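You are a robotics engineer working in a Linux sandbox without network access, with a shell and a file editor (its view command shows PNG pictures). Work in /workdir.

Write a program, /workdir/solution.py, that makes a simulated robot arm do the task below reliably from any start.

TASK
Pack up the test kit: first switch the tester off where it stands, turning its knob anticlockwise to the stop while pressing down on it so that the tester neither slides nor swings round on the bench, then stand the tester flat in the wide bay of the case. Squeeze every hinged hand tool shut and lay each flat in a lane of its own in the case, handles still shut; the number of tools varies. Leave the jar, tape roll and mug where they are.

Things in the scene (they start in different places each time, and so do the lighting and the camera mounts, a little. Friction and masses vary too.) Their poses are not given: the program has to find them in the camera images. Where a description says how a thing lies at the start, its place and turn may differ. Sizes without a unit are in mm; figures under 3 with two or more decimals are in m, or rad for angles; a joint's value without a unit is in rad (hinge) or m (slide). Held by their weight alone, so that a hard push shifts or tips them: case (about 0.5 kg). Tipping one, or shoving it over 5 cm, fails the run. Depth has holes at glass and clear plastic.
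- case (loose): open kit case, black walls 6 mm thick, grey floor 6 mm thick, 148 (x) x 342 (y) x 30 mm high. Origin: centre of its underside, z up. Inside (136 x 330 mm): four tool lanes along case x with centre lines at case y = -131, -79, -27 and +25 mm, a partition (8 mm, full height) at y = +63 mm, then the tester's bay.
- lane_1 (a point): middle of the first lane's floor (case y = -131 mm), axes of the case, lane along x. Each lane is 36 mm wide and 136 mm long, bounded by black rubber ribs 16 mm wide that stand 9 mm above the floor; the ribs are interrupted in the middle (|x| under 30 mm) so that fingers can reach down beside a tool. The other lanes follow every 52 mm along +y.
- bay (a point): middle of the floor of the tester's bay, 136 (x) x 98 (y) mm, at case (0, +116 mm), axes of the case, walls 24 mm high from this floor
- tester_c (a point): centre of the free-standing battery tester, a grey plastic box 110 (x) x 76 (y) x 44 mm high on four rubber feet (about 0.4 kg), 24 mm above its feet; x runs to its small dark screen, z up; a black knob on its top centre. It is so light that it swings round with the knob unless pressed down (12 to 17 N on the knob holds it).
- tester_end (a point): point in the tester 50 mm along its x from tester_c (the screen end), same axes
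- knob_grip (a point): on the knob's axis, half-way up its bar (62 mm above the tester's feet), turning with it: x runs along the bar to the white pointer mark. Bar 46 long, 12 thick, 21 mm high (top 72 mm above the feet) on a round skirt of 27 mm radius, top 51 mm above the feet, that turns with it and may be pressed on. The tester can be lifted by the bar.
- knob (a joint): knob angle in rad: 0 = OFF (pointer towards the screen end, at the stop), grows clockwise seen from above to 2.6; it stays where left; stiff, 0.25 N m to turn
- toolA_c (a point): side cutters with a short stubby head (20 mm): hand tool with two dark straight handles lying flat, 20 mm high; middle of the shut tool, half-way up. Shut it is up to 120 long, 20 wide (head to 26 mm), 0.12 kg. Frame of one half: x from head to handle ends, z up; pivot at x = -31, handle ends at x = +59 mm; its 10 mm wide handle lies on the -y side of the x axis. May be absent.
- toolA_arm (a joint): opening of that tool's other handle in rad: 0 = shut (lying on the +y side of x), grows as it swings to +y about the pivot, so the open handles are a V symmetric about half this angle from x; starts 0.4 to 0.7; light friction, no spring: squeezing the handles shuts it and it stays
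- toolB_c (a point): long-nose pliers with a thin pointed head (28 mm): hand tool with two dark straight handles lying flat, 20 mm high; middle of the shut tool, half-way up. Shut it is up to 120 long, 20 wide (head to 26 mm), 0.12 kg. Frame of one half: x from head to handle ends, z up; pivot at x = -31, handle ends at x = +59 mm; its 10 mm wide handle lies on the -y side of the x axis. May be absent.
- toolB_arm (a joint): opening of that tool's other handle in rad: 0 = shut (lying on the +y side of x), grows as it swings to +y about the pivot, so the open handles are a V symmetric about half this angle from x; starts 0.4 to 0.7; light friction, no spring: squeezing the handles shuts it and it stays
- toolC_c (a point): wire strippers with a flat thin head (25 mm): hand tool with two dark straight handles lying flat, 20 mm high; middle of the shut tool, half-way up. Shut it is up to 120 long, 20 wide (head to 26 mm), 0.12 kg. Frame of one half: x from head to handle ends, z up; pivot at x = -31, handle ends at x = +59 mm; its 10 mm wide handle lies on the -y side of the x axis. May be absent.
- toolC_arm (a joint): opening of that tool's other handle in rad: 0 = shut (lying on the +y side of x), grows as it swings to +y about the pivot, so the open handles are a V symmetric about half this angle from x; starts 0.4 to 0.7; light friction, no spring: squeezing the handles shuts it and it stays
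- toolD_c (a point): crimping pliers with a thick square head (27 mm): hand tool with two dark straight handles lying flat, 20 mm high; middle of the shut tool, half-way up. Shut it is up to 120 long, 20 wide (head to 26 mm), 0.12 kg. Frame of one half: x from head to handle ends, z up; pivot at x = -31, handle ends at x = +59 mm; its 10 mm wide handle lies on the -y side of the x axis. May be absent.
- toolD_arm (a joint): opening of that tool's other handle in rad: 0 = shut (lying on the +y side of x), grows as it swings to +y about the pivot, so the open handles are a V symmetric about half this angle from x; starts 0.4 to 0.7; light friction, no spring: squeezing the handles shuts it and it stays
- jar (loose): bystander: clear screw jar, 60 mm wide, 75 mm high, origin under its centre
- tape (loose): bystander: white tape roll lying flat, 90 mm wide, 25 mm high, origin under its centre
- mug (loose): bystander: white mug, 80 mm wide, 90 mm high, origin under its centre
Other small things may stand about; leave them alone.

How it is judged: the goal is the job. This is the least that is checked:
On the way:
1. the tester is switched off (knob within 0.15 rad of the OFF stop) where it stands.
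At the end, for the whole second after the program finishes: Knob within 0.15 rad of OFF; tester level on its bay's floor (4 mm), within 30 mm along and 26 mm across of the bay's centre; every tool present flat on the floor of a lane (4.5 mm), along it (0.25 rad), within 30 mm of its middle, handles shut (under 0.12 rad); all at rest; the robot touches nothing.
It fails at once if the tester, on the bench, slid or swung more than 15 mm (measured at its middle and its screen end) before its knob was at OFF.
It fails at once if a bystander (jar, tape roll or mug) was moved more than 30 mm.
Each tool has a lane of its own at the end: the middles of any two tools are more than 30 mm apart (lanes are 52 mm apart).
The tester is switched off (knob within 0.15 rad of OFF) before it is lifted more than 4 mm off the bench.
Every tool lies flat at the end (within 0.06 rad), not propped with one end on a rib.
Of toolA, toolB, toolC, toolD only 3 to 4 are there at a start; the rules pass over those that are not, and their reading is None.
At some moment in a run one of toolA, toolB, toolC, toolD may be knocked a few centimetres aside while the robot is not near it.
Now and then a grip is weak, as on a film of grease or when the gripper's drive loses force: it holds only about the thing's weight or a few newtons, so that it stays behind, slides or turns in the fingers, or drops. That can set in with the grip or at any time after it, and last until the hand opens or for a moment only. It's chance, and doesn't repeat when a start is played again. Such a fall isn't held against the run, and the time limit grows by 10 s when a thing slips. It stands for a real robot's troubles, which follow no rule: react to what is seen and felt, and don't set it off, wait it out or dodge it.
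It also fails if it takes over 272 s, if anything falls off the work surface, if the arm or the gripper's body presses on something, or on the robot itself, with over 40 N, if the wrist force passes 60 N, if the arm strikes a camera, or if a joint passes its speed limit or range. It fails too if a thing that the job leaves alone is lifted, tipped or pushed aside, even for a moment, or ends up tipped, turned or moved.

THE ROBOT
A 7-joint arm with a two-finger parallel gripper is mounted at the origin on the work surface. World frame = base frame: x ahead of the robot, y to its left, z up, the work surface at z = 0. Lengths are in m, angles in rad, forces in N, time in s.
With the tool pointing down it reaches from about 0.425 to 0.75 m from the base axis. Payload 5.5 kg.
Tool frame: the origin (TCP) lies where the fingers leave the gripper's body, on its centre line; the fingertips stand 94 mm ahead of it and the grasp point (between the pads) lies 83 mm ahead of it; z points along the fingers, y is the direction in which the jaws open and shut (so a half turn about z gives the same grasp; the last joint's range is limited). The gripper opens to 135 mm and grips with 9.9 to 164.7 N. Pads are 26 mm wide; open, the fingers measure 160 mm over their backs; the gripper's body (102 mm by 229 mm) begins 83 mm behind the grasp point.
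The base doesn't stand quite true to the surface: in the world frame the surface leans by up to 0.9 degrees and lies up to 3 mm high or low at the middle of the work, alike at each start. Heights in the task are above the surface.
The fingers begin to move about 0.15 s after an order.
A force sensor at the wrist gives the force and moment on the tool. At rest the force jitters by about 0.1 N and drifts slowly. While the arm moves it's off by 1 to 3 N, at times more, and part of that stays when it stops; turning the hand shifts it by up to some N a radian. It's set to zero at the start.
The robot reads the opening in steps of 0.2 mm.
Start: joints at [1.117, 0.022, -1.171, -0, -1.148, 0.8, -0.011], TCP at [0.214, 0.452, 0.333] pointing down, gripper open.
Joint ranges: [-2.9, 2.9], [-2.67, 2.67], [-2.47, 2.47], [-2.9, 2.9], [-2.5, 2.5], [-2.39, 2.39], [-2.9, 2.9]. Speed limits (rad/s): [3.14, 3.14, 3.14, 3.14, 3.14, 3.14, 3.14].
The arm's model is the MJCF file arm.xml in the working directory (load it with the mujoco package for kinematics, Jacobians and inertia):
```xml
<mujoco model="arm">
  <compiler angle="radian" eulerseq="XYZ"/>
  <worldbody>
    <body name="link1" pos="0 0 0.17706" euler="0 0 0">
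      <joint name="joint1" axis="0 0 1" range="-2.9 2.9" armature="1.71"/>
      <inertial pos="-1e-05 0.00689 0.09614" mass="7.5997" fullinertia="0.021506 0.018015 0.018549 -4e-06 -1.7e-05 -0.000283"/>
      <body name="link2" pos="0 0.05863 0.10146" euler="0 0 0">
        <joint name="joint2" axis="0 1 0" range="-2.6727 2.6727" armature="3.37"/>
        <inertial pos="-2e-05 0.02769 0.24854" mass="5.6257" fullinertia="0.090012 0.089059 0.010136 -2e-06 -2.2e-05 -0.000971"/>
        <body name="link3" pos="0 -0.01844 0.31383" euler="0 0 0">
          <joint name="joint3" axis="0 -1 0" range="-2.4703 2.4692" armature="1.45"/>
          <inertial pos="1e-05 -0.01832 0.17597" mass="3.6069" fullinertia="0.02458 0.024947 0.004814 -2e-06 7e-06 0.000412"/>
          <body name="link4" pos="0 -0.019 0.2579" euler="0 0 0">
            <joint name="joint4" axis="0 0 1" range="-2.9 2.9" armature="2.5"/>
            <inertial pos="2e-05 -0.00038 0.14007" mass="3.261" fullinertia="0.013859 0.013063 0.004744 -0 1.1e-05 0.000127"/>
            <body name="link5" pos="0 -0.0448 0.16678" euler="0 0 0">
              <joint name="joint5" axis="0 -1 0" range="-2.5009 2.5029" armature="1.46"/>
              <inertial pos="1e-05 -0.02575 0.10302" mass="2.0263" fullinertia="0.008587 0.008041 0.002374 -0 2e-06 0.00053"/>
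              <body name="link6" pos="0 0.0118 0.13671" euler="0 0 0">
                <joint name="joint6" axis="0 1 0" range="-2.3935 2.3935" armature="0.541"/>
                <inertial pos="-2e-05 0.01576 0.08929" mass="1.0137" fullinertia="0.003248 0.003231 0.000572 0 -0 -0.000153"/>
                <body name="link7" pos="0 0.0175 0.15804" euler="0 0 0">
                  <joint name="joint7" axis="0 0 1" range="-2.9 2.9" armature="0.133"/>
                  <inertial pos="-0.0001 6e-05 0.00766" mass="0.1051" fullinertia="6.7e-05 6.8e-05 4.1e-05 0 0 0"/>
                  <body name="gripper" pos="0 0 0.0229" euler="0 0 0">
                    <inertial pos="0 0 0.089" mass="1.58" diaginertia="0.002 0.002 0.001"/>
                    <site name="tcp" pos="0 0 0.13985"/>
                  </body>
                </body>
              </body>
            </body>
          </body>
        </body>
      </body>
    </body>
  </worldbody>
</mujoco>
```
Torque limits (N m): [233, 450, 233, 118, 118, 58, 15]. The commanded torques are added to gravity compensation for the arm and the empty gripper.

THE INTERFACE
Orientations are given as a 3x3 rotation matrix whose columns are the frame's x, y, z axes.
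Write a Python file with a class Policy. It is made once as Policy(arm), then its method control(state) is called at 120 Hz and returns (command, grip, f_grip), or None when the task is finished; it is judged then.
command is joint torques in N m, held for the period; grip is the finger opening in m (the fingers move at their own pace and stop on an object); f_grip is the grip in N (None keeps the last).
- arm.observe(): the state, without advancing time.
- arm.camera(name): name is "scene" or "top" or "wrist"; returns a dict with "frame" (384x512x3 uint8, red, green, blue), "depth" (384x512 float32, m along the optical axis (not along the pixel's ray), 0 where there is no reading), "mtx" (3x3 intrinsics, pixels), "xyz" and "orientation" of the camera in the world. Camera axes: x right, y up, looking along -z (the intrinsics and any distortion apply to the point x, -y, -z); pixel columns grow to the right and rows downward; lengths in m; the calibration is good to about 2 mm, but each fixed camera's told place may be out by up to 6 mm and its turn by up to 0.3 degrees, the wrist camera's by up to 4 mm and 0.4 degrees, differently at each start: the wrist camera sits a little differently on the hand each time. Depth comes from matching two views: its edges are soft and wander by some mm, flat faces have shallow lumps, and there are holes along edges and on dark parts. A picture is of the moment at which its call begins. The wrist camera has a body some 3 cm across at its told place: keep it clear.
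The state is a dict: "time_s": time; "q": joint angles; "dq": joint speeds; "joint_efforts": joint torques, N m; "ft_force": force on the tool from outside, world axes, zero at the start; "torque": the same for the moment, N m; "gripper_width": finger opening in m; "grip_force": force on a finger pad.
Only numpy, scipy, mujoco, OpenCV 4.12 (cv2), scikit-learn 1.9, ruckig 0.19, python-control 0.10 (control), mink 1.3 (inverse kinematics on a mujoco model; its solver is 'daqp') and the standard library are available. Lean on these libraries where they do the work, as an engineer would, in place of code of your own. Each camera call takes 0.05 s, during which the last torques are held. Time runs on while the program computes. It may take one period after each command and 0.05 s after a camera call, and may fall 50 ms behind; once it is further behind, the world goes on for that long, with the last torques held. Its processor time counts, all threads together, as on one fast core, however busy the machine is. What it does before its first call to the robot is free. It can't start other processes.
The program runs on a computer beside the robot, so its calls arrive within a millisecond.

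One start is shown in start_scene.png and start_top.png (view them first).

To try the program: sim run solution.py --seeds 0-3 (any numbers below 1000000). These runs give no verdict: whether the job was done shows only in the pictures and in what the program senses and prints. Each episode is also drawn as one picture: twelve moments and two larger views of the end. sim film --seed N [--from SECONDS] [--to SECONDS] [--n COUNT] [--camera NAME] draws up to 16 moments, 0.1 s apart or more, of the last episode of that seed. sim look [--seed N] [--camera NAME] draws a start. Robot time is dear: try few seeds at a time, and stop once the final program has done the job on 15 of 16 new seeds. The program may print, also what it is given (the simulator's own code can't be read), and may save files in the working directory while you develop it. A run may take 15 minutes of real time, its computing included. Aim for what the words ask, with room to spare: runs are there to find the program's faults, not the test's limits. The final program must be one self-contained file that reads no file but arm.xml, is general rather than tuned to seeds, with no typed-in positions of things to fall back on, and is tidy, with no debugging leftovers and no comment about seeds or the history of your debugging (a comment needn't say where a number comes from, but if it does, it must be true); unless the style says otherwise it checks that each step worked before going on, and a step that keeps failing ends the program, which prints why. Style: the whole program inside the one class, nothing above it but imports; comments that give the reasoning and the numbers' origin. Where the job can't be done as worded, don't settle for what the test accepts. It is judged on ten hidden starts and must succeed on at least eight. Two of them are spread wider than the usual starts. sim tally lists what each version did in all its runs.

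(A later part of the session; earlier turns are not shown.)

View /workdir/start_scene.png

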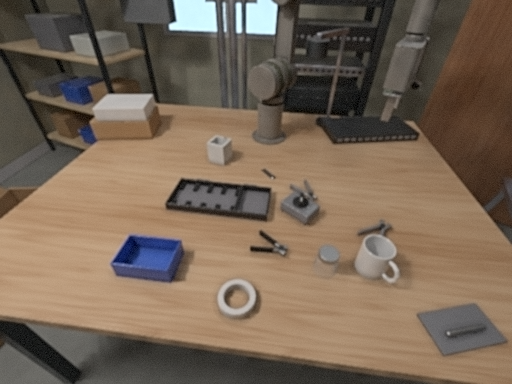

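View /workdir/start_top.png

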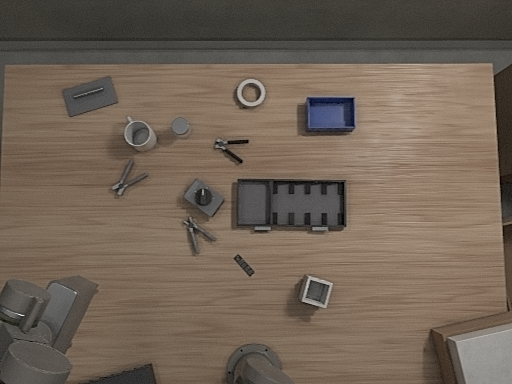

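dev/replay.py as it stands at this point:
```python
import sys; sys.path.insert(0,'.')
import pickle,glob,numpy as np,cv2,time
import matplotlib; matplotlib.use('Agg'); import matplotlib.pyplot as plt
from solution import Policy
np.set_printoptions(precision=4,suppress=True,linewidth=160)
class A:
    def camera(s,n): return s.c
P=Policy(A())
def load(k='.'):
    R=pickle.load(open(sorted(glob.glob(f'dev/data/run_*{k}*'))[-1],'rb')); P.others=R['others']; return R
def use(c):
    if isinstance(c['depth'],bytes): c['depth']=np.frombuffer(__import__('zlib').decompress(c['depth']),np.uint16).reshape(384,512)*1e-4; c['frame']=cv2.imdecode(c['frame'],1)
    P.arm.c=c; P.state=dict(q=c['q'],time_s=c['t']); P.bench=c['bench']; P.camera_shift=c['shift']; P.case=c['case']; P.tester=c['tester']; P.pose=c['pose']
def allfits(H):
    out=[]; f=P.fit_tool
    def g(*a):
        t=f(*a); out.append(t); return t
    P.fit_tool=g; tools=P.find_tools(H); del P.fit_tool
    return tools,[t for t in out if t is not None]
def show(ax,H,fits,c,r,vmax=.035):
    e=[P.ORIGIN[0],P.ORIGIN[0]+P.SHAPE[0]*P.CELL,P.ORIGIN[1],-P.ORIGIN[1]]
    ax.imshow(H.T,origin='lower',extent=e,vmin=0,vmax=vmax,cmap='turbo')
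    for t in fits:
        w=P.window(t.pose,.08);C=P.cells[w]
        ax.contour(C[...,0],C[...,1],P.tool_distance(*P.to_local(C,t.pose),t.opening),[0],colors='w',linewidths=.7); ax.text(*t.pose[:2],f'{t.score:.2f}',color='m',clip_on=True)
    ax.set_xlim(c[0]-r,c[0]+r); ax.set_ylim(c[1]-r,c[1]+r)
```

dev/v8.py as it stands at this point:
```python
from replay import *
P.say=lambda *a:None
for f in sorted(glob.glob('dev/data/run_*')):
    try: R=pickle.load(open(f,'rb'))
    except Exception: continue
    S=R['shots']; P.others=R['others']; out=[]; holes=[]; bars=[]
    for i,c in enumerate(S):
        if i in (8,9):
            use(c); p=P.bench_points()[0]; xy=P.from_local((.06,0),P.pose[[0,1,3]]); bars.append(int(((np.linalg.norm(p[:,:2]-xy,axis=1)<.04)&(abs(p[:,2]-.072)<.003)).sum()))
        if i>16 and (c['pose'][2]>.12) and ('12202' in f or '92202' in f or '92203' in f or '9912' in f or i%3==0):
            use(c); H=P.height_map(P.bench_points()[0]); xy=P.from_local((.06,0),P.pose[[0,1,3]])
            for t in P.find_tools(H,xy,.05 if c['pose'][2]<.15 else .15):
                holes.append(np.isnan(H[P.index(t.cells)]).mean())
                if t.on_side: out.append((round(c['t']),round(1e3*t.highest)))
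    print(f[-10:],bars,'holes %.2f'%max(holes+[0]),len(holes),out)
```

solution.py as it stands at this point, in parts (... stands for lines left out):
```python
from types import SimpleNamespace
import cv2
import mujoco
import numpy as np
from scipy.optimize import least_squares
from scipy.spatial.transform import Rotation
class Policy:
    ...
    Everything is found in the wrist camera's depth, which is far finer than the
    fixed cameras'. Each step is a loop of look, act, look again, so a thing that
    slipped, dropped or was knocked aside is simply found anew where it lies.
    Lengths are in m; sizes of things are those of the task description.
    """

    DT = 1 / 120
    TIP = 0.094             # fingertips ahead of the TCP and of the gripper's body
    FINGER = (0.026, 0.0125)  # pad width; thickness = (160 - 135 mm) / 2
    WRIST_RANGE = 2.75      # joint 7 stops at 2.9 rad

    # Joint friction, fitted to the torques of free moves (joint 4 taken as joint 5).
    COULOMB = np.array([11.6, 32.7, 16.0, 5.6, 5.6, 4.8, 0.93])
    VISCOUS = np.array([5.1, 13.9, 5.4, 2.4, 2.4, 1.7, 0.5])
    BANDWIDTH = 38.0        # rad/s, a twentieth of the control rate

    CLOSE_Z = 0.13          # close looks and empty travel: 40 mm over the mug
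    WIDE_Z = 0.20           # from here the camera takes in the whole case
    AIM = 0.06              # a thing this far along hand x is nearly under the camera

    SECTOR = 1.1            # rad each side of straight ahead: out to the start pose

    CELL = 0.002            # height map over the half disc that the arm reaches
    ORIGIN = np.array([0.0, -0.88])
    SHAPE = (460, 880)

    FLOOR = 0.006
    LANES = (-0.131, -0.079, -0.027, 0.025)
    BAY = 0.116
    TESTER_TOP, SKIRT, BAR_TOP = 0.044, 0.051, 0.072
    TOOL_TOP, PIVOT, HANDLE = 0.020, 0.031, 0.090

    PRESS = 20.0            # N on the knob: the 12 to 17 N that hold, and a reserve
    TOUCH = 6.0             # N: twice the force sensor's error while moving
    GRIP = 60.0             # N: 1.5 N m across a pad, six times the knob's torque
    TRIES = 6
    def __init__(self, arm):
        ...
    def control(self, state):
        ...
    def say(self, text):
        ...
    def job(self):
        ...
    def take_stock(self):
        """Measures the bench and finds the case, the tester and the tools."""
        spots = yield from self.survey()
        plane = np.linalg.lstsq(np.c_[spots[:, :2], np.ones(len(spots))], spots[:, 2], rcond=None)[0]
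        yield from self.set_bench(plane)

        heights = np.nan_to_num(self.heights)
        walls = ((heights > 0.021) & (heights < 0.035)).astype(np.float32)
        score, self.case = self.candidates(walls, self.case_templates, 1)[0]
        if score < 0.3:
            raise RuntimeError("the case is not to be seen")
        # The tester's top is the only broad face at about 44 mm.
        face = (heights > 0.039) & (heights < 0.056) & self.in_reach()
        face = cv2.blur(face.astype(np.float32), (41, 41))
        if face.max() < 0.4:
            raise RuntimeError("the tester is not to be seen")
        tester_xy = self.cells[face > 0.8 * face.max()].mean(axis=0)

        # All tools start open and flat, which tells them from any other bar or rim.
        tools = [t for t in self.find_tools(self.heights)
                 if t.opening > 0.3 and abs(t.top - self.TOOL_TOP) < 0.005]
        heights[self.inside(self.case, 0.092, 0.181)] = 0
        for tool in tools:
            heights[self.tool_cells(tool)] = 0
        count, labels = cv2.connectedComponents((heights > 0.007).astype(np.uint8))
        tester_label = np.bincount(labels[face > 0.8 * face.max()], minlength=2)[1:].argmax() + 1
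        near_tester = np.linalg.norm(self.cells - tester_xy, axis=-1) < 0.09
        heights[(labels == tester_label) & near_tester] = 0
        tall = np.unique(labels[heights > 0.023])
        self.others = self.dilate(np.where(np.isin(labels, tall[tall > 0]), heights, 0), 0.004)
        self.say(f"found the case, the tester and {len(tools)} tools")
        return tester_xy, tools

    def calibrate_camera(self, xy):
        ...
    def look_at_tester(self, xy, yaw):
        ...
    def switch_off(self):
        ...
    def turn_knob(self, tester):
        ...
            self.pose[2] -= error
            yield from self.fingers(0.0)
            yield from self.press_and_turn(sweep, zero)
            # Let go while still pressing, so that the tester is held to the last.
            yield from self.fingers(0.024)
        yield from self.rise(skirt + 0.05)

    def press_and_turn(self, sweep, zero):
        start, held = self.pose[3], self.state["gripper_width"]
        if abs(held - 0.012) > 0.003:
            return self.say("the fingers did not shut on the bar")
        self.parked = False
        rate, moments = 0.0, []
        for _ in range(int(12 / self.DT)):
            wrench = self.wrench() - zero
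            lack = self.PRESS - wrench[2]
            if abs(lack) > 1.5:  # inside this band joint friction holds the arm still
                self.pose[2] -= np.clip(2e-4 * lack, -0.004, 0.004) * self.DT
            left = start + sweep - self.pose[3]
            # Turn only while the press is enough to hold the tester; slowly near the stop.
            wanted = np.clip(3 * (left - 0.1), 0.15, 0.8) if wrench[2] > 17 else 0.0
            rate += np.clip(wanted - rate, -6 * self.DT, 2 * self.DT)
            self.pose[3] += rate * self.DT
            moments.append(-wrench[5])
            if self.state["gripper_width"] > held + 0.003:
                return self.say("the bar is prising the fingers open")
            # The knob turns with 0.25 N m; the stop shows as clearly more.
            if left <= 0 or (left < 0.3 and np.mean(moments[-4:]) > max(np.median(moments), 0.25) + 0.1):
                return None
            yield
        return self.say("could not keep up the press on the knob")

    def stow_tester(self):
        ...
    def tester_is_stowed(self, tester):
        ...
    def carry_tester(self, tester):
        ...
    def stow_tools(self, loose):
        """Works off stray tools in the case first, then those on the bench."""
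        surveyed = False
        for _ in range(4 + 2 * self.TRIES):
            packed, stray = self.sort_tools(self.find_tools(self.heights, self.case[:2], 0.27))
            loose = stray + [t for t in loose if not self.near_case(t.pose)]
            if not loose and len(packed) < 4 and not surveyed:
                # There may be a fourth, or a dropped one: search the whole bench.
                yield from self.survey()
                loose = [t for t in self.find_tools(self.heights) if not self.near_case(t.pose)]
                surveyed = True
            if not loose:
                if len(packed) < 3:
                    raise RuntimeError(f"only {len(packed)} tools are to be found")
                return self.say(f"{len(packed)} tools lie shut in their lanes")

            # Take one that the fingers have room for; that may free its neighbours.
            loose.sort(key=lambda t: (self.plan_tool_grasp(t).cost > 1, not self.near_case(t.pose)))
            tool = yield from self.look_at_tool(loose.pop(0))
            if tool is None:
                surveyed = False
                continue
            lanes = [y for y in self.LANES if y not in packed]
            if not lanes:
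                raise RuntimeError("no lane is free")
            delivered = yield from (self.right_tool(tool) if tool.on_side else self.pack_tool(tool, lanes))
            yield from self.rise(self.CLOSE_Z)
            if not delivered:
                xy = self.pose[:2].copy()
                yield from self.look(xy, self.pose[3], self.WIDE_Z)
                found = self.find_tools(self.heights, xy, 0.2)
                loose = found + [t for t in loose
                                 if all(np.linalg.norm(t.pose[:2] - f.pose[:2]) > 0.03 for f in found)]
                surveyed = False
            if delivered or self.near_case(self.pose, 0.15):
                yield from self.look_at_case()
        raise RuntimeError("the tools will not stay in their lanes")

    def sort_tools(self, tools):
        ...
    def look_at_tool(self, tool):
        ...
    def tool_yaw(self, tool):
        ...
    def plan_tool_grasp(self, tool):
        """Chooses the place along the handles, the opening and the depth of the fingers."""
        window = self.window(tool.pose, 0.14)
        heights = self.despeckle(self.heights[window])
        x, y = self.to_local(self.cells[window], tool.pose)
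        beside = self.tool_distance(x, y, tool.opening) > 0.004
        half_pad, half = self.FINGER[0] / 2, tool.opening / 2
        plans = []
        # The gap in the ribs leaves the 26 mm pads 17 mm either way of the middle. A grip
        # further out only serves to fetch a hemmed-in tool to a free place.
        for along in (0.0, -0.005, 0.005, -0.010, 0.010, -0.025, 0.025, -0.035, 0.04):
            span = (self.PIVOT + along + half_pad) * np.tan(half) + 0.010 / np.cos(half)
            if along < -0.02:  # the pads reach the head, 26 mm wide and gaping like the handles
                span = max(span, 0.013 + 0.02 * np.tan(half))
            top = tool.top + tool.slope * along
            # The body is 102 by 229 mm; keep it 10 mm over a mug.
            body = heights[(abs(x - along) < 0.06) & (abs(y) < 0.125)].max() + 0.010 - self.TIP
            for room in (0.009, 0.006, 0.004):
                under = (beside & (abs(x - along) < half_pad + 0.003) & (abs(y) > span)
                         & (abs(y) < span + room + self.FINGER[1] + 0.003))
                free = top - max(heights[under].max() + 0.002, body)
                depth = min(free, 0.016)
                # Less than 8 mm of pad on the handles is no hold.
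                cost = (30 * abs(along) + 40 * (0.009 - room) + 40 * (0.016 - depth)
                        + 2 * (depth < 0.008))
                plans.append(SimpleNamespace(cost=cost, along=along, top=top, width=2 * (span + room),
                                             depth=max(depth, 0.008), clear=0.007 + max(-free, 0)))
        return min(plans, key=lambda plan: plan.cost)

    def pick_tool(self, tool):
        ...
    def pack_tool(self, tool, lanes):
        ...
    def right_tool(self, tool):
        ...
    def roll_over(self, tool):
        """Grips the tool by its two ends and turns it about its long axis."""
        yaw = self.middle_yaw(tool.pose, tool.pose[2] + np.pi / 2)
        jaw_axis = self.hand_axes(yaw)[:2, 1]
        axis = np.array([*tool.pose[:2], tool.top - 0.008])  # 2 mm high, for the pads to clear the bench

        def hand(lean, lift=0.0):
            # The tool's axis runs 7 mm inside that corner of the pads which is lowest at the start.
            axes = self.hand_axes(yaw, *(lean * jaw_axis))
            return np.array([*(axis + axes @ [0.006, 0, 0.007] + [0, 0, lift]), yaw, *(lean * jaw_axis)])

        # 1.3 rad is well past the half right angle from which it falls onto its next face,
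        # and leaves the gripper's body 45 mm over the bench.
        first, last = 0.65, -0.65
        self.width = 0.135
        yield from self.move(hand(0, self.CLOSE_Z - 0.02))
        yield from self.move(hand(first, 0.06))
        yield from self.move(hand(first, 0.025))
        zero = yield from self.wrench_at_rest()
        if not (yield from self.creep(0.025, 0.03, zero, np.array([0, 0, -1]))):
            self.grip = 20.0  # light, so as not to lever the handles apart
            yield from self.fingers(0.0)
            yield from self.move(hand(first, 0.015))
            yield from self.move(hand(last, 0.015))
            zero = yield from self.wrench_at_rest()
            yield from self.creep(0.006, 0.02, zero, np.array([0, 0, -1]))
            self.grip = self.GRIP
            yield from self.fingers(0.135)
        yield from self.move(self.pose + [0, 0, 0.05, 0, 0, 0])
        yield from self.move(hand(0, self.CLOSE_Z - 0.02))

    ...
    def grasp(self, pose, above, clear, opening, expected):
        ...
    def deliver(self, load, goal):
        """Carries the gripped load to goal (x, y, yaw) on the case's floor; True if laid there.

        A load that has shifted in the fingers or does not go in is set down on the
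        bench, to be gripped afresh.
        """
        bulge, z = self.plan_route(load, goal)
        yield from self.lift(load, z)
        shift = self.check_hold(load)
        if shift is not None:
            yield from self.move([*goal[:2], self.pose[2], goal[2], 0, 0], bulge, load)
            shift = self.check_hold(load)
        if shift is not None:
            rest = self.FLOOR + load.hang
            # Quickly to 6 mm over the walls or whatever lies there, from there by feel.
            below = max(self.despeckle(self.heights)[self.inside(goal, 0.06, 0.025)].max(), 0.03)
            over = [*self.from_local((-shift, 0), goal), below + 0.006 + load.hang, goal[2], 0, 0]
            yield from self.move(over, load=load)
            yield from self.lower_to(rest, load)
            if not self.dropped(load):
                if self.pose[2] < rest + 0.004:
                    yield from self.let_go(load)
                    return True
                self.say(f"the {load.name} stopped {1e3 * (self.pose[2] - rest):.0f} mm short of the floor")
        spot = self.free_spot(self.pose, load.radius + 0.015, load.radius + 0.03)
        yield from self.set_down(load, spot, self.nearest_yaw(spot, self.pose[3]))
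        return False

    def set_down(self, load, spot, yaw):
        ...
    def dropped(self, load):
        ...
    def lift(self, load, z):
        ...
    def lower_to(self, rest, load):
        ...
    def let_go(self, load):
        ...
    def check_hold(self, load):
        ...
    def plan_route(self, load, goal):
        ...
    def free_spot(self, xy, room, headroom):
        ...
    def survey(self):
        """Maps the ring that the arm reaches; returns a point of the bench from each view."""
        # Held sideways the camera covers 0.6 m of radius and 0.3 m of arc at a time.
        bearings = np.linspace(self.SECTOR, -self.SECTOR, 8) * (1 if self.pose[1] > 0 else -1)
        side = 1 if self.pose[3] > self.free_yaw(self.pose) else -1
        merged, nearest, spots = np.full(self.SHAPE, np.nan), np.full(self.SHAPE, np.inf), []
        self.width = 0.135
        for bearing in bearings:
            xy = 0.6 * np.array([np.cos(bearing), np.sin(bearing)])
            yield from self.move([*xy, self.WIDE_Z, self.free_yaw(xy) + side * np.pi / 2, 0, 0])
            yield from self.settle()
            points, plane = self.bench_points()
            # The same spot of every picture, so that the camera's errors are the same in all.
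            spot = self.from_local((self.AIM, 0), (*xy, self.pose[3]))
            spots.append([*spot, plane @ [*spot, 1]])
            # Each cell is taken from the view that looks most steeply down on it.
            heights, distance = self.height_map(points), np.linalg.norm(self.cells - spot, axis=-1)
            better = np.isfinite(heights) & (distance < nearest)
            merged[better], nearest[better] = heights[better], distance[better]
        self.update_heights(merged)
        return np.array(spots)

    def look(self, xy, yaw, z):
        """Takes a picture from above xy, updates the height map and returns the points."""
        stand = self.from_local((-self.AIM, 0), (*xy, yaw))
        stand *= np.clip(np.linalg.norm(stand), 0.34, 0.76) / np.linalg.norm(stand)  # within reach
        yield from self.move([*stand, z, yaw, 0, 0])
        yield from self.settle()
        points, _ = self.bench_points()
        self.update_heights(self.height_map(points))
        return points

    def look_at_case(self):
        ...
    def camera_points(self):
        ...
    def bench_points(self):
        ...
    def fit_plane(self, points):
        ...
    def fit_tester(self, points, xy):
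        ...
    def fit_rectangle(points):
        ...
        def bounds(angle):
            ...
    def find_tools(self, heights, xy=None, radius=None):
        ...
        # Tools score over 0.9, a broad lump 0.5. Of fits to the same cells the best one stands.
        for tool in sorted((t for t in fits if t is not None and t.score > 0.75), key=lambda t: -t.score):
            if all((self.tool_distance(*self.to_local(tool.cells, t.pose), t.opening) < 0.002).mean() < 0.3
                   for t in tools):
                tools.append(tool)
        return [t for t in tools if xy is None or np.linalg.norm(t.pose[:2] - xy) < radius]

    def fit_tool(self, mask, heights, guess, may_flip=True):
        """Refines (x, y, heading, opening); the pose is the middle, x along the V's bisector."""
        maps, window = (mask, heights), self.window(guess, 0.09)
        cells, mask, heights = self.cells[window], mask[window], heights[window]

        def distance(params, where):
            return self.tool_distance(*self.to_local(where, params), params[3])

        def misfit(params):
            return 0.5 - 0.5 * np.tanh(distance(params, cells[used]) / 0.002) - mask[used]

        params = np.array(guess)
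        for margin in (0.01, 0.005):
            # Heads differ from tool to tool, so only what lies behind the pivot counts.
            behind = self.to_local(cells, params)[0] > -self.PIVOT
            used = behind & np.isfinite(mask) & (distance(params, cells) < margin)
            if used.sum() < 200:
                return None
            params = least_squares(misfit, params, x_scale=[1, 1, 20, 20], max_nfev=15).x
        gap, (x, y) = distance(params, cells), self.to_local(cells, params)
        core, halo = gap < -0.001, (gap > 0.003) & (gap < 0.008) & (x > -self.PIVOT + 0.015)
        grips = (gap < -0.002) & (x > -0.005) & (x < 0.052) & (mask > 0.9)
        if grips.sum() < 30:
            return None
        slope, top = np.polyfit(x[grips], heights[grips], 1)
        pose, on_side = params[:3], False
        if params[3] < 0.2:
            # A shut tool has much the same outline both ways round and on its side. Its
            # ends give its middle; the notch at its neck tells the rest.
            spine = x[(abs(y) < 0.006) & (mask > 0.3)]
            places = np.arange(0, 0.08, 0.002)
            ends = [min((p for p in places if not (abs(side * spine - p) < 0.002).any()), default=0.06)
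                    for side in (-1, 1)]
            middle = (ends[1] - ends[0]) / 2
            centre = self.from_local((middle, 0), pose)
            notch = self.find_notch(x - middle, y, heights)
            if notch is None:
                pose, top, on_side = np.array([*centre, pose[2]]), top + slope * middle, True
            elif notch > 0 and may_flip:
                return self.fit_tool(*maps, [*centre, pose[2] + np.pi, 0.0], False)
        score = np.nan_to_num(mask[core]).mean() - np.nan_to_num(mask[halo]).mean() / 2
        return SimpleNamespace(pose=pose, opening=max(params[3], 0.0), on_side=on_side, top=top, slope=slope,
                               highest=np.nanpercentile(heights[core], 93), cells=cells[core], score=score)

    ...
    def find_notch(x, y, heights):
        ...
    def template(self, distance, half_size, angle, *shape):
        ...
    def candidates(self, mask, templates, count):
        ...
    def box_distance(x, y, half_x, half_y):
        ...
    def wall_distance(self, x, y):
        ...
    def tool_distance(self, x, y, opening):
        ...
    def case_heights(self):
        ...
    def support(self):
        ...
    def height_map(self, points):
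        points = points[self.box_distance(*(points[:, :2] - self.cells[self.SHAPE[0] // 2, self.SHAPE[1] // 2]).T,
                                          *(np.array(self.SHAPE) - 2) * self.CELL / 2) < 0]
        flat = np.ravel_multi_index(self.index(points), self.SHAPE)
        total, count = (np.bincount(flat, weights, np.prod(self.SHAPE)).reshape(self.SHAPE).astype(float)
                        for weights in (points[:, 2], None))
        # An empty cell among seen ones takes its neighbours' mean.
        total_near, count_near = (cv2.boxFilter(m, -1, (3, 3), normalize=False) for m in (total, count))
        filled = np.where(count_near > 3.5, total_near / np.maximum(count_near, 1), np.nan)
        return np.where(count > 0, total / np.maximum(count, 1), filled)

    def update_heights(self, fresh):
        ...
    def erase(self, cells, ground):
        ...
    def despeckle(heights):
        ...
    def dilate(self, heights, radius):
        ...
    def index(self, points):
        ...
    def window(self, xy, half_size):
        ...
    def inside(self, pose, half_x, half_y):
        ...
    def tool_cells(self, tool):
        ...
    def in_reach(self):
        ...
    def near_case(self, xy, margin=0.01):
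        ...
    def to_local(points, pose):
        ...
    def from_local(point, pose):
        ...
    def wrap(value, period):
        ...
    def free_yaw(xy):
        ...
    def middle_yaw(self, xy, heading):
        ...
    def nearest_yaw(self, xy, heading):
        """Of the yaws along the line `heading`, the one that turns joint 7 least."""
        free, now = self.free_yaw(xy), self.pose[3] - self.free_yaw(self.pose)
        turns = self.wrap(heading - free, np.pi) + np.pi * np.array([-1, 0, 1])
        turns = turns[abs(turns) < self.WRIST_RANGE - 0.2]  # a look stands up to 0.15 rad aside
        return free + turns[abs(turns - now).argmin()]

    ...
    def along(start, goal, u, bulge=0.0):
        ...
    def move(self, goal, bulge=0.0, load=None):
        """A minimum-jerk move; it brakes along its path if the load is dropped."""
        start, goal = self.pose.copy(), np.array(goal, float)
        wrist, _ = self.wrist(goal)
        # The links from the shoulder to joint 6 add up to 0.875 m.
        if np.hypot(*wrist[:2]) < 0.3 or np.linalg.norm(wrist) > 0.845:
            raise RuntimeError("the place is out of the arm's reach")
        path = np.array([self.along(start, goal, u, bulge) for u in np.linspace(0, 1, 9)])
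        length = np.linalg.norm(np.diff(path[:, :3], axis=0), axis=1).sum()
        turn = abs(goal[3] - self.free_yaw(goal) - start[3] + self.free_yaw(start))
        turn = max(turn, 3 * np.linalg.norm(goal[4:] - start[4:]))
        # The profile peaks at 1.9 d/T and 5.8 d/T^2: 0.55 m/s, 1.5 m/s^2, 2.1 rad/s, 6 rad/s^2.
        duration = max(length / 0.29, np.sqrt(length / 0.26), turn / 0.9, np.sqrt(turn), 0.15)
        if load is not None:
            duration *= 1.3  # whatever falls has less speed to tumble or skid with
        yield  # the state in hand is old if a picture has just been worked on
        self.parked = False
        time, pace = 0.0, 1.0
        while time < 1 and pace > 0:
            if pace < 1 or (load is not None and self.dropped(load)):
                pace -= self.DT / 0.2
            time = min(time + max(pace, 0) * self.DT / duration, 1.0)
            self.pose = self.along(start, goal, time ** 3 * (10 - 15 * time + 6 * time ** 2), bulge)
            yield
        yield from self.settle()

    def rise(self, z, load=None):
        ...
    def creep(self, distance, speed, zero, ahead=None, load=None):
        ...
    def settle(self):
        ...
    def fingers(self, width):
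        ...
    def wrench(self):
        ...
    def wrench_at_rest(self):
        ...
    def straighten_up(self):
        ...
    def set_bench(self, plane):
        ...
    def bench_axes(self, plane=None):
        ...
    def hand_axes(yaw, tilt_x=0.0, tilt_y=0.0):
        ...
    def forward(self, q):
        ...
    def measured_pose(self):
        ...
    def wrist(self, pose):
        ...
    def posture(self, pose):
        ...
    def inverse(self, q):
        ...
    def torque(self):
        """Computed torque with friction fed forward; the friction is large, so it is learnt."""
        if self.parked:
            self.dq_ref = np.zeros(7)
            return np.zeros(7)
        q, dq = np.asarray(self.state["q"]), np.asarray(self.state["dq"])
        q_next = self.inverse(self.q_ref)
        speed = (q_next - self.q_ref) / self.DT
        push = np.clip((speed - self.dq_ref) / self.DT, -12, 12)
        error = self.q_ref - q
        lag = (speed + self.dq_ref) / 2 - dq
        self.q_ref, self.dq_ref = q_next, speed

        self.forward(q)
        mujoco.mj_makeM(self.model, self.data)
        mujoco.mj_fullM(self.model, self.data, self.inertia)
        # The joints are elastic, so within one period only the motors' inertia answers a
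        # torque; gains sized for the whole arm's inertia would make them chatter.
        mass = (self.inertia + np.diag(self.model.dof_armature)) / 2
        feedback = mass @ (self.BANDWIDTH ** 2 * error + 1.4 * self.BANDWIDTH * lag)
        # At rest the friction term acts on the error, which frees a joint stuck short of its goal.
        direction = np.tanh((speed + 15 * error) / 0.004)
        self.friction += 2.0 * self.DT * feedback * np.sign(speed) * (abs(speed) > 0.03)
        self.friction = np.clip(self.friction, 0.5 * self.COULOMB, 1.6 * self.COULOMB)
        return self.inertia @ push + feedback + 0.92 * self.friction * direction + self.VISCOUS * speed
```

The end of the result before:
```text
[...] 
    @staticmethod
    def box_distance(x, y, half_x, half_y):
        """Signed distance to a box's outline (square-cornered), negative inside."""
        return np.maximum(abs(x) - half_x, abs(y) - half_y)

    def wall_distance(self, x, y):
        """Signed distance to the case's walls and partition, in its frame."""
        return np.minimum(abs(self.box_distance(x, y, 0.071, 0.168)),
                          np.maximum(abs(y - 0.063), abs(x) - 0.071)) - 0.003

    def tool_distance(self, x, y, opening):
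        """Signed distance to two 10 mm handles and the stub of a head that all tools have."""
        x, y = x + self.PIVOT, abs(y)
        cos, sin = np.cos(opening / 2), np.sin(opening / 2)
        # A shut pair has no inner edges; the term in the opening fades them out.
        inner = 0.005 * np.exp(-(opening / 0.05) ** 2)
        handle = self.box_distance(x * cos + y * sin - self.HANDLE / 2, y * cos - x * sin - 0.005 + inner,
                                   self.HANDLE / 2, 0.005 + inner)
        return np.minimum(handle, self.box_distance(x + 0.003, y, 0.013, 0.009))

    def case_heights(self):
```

```bash
cd /workdir; cat > dev/v10.py <<'EOF'
from replay import *
import sys
P.say=lambda *a:None
R=load('9061'); c=min(R['shots'],key=lambda c:abs(c['t']-69)); use(c)
H=P.height_map(P.bench_points()[0])
def tr(fr,ev,arg):
    if fr.f_code.co_name!='fit_tool': return None
    def loc(fr,ev,arg):
        l=fr.f_locals
        if ev=='return' and 'ends' in l: print('may_flip',l['may_flip'],np.round(P.to_local(l['params'],P.case),3),np.round(l['params'][2:],3),np.round(l['ends'],3),l['notch'],round(float(l.get('score',-1)),2))
        return loc
    return loc
sys.settrace(tr); P.find_tools(H); sys.settrace(None)
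EOF
python dev/v10.py
```

```text
may_flip False [-0.003 -0.132] [6.237 0.037] [0.06  0.062] -0.019999999999999976 0.99
may_flip True [-0.    -0.132] [ 3.093 -0.018] [0.06  0.062] 0.02000000000000006 -1.0
may_flip False [ 0.001 -0.079] [3.096 0.027] [0.06  0.062] -0.01399999999999997 0.98
may_flip True [-0.001 -0.079] [-0.054 -0.038] [0.06  0.062] 0.014000000000000054 -1.0
may_flip True [-0.005 -0.132] [-0.046  0.037] [0.058 0.064] -0.019999999999999976 0.99
may_flip True [ 0.001 -0.079] [3.094 0.028] [0.06  0.062] -0.01399999999999997 0.98
may_flip False [ 0.001 -0.079] [9.379 0.027] [0.06  0.062] -0.01399999999999997 0.98
may_flip True [-0.009 -0.079] [ 6.229 -0.009] [0.052 0.062] 0.02200000000000006 -1.0
may_flip False [-0.003 -0.132] [6.237 0.037] [0.06  0.062] -0.019999999999999976 0.99
may_flip True [ 0.01  -0.132] [3.096 0.007] [0.05 0.06] 0.026000000000000065 -1.0
may_flip True [ 0.011 -0.079] [3.084 0.021] [0.05  0.048] -0.00199999999999996 0.95
may_flip True [-0.008 -0.132] [6.235 0.042] [0.054 0.044] -0.007999999999999965 0.99
may_flip True [-0.012 -0.079] [6.234 0.028] [0.05  0.032] None 1.0
```

```bash
cd /workdir; python - <<'EOF'
s=open('solution.py').read()
def rep(a,b):
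    global s
    assert s.count(a)==1,a
    s=s.replace(a,b)
def between(a,b,new):
    global s
    i=s.index(a); j=s.index(b,i); s=s[:i]+new+s[j:]
between("    def fit_tool(self","        gap, (x, y) = distance",'''    def fit_tool(self, mask_map, height_map, guess, may_flip=True):
        """Refines (x, y, heading, opening); the pose is the middle, x along the V's bisector."""

        def around(params):
            window = self.window(params, 0.09)
            return self.cells[window], mask_map[window], height_map[window]

        def distance(params, where):
            return self.tool_distance(*self.to_local(where, params), params[3])

        def misfit(params, where, seen):
            return 0.5 - 0.5 * np.tanh(distance(params, where) / 0.002) - seen

        params = np.array(guess)
        for margin in (0.01, 0.005):
            cells, mask, _ = around(params)
            # Heads differ from tool to tool, so only what lies behind the pivot counts.
            behind = self.to_local(cells, params)[0] > -self.PIVOT
            used = behind & np.isfinite(mask) & (distance(params, cells) < margin)
            if used.sum() < 200:
                return None
            params = least_squares(misfit, params, args=(cells[used], mask[used]),
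                                   x_scale=[1, 1, 20, 20], max_nfev=15).x
        cells, mask, heights = around(params)
''')
rep("self.fit_tool(*maps, [","self.fit_tool(mask_map, height_map, [")
between("        surveyed = False\n        for _ in range(4 + 2","            # Take one that",'''        known, searches, searched = max(len(loose), 3), 0, False
        for _ in range(4 + 2 * self.TRIES):
            packed, stray = self.sort_tools(self.find_tools(self.heights, self.case[:2], 0.27))
            loose = stray + [t for t in loose if not self.near_case(t.pose)]
            if not loose and len(packed) < 4 and not searched and searches < 3:
                # Search the whole bench for a dropped tool, or for a fourth, which would be open.
                yield from self.survey()
                loose = [t for t in self.find_tools(self.heights)
                         if not self.near_case(t.pose) and (len(packed) < known or t.opening > 0.3)]
                searches, searched = searches + 1, True
            if not loose:
                if len(packed) < known:
                    raise RuntimeError(f"only {len(packed)} of {known} tools are to be found")
                return self.say(f"{len(packed)} tools lie shut in their lanes")

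''')
s=s.replace("surveyed = False","searched = False")
rep("""            if not delivered:
                xy""","""            if not delivered:  # see where it lies now
                xy""")
rep("""        heights[self.inside(self.case, 0.092, 0.181)] = 0
""","""        # What remains and is higher than a tool, once the kit is taken out, is left alone.
        heights[self.inside(self.case, 0.092, 0.181)] = 0
""")
rep("count, labels = cv2","_, labels = cv2")
rep("1.5 m/s^2, 2.1 rad/s, 6 rad/s^2.","1.5 m/s^2, 1.7 rad/s, 6 rad/s^2.")
rep("and leaves the gripper's body 45 mm over the bench.","and leaves the gripper's body more than 40 mm over the bench.")
rep("a look stands up to 0.15 rad aside","a look stands some 0.15 rad aside")
rep("""        # The joints are elastic, so within one period only the motors' inertia answers a
        # torque; gains sized for the whole arm's inertia would make them chatter.
""","""        # The joints act as if elastic: within one period little but the motors' inertia
        # answers a torque, and gains sized for the whole arm's would make them chatter.
""")
rep("""        bench, to be gripped afresh.
""","""        bench, to be gripped afresh. A load has: width, the opening it is held at; radius,
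        its reach round the hand; hang, how far it reaches below the tips; top, half_length
        and half_width, where its end should be seen in the hand, give or take slack in
        height and shift in length; release, the opening that frees it; askew, if it slipped.
""")
rep("""    TIP = 0.094             # fingertips ahead of the TCP and of the gripper's body
    FINGER = (0.026, 0.0125)  # pad width; thickness = (160 - 135 mm) / 2
""","""    TIP = 0.094             # fingertips ahead of the TCP and of the gripper's body
    PAD = 0.026             # a pad's width
    FINGER = 0.0125         # a finger's thickness: (160 - 135 mm) / 2
""")
rep("self.FINGER[0]","self.PAD"); rep("self.FINGER[1]","self.FINGER")
rep("under the camera\n\n    SECTOR","under the camera\n    SECTOR")
rep("""    FLOOR = 0.006
""","""    # Heights and places in the case, on the tester and along a tool.
    FLOOR = 0.006
""")
rep("""        points = points[self.box_distance(*(points[:, :2] - self.cells[self.SHAPE[0] // 2, self.SHAPE[1] // 2]).T,
                                          *(np.array(self.SHAPE) - 2) * self.CELL / 2) < 0]
""","""        \"\"\"The mean height of the points in each cell, NaN where nothing was seen.\"\"\"
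        on_map = (points[:, :2] > self.cells[0, 0]) & (points[:, :2] < self.cells[-1, -1])
        points = points[on_map.all(axis=1)]
""")
rep("""        def misfit""","""        def misfit""")
rep("""        yield from self.move([*xy, self.WIDE_Z, self.free_yaw(xy) + side * np.pi / 2, 0, 0])
            yield from self.settle()
""","""        yield from self.move([*xy, self.WIDE_Z, self.free_yaw(xy) + side * np.pi / 2, 0, 0])
""")
rep("""        yield from self.move([*stand, z, yaw, 0, 0])
        yield from self.settle()
""","""        yield from self.move([*stand, z, yaw, 0, 0])
""")
rep("""    def press_and_turn(self, sweep, zero):
""","""    def press_and_turn(self, sweep, zero):
        \"\"\"Holds the press by force feedback while the hand turns about the knob's axis.\"\"\"
""")
open('solution.py','w').write(s)
EOF
python dev/v8.py; grep -n "DBG\|seed" solution.py; awk 'length>112' solution.py
```

```text
8670.7.pkl [895, 906] holes 0.00 1 []
8915.2.pkl [895, 917] holes 0.00 3 []
8927.3.pkl [848, 899] holes 0.00 3 []
9061.9.pkl [903, 889] holes 0.00 3 []
9065.0.pkl [868, 846] holes 0.00 3 []
9068.1.pkl [889, 895] holes 0.00 3 []
9072.3.pkl [870, 882] holes 0.00 3 []
9190.5.pkl [849, 878] holes 0.00 6 []
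9193.2.pkl [912, 884] holes 0.00 3 []
9344.2.pkl [895, 864] holes 0.00 3 []
9359.5.pkl [878, 875] holes 0.00 2 []
9368.6.pkl [875, 902] holes 0.00 8 []
9662.6.pkl [892, 899] holes 0.00 0 []
9912.0.pkl [898, 894] holes 0.00 18 [(68, 20), (123, 26), (181, 20)]
0263.1.pkl [883, 889] holes 0.01 17 []
0271.0.pkl [904, 829] holes 0.01 18 []
0316.1.pkl [883, 916] holes 0.01 38 [(105, 21), (120, 21), (124, 21), (135, 20), (144, 21), (148, 20)]
0340.4.pkl [901, 907] holes 0.01 27 [(71, 52), (75, 52), (79, 52), (92, 20), (95, 20), (120, 20), (122, 20), (131, 20), (134, 20)]
        if max(abs(length - 0.046), abs(width - 0.012), abs(body_length - 0.110), abs(body_width - 0.076)) > 0.01:
        return cv2.dilate(heights.astype(np.float32), cv2.getStructuringElement(cv2.MORPH_ELLIPSE, (size, size)))
```

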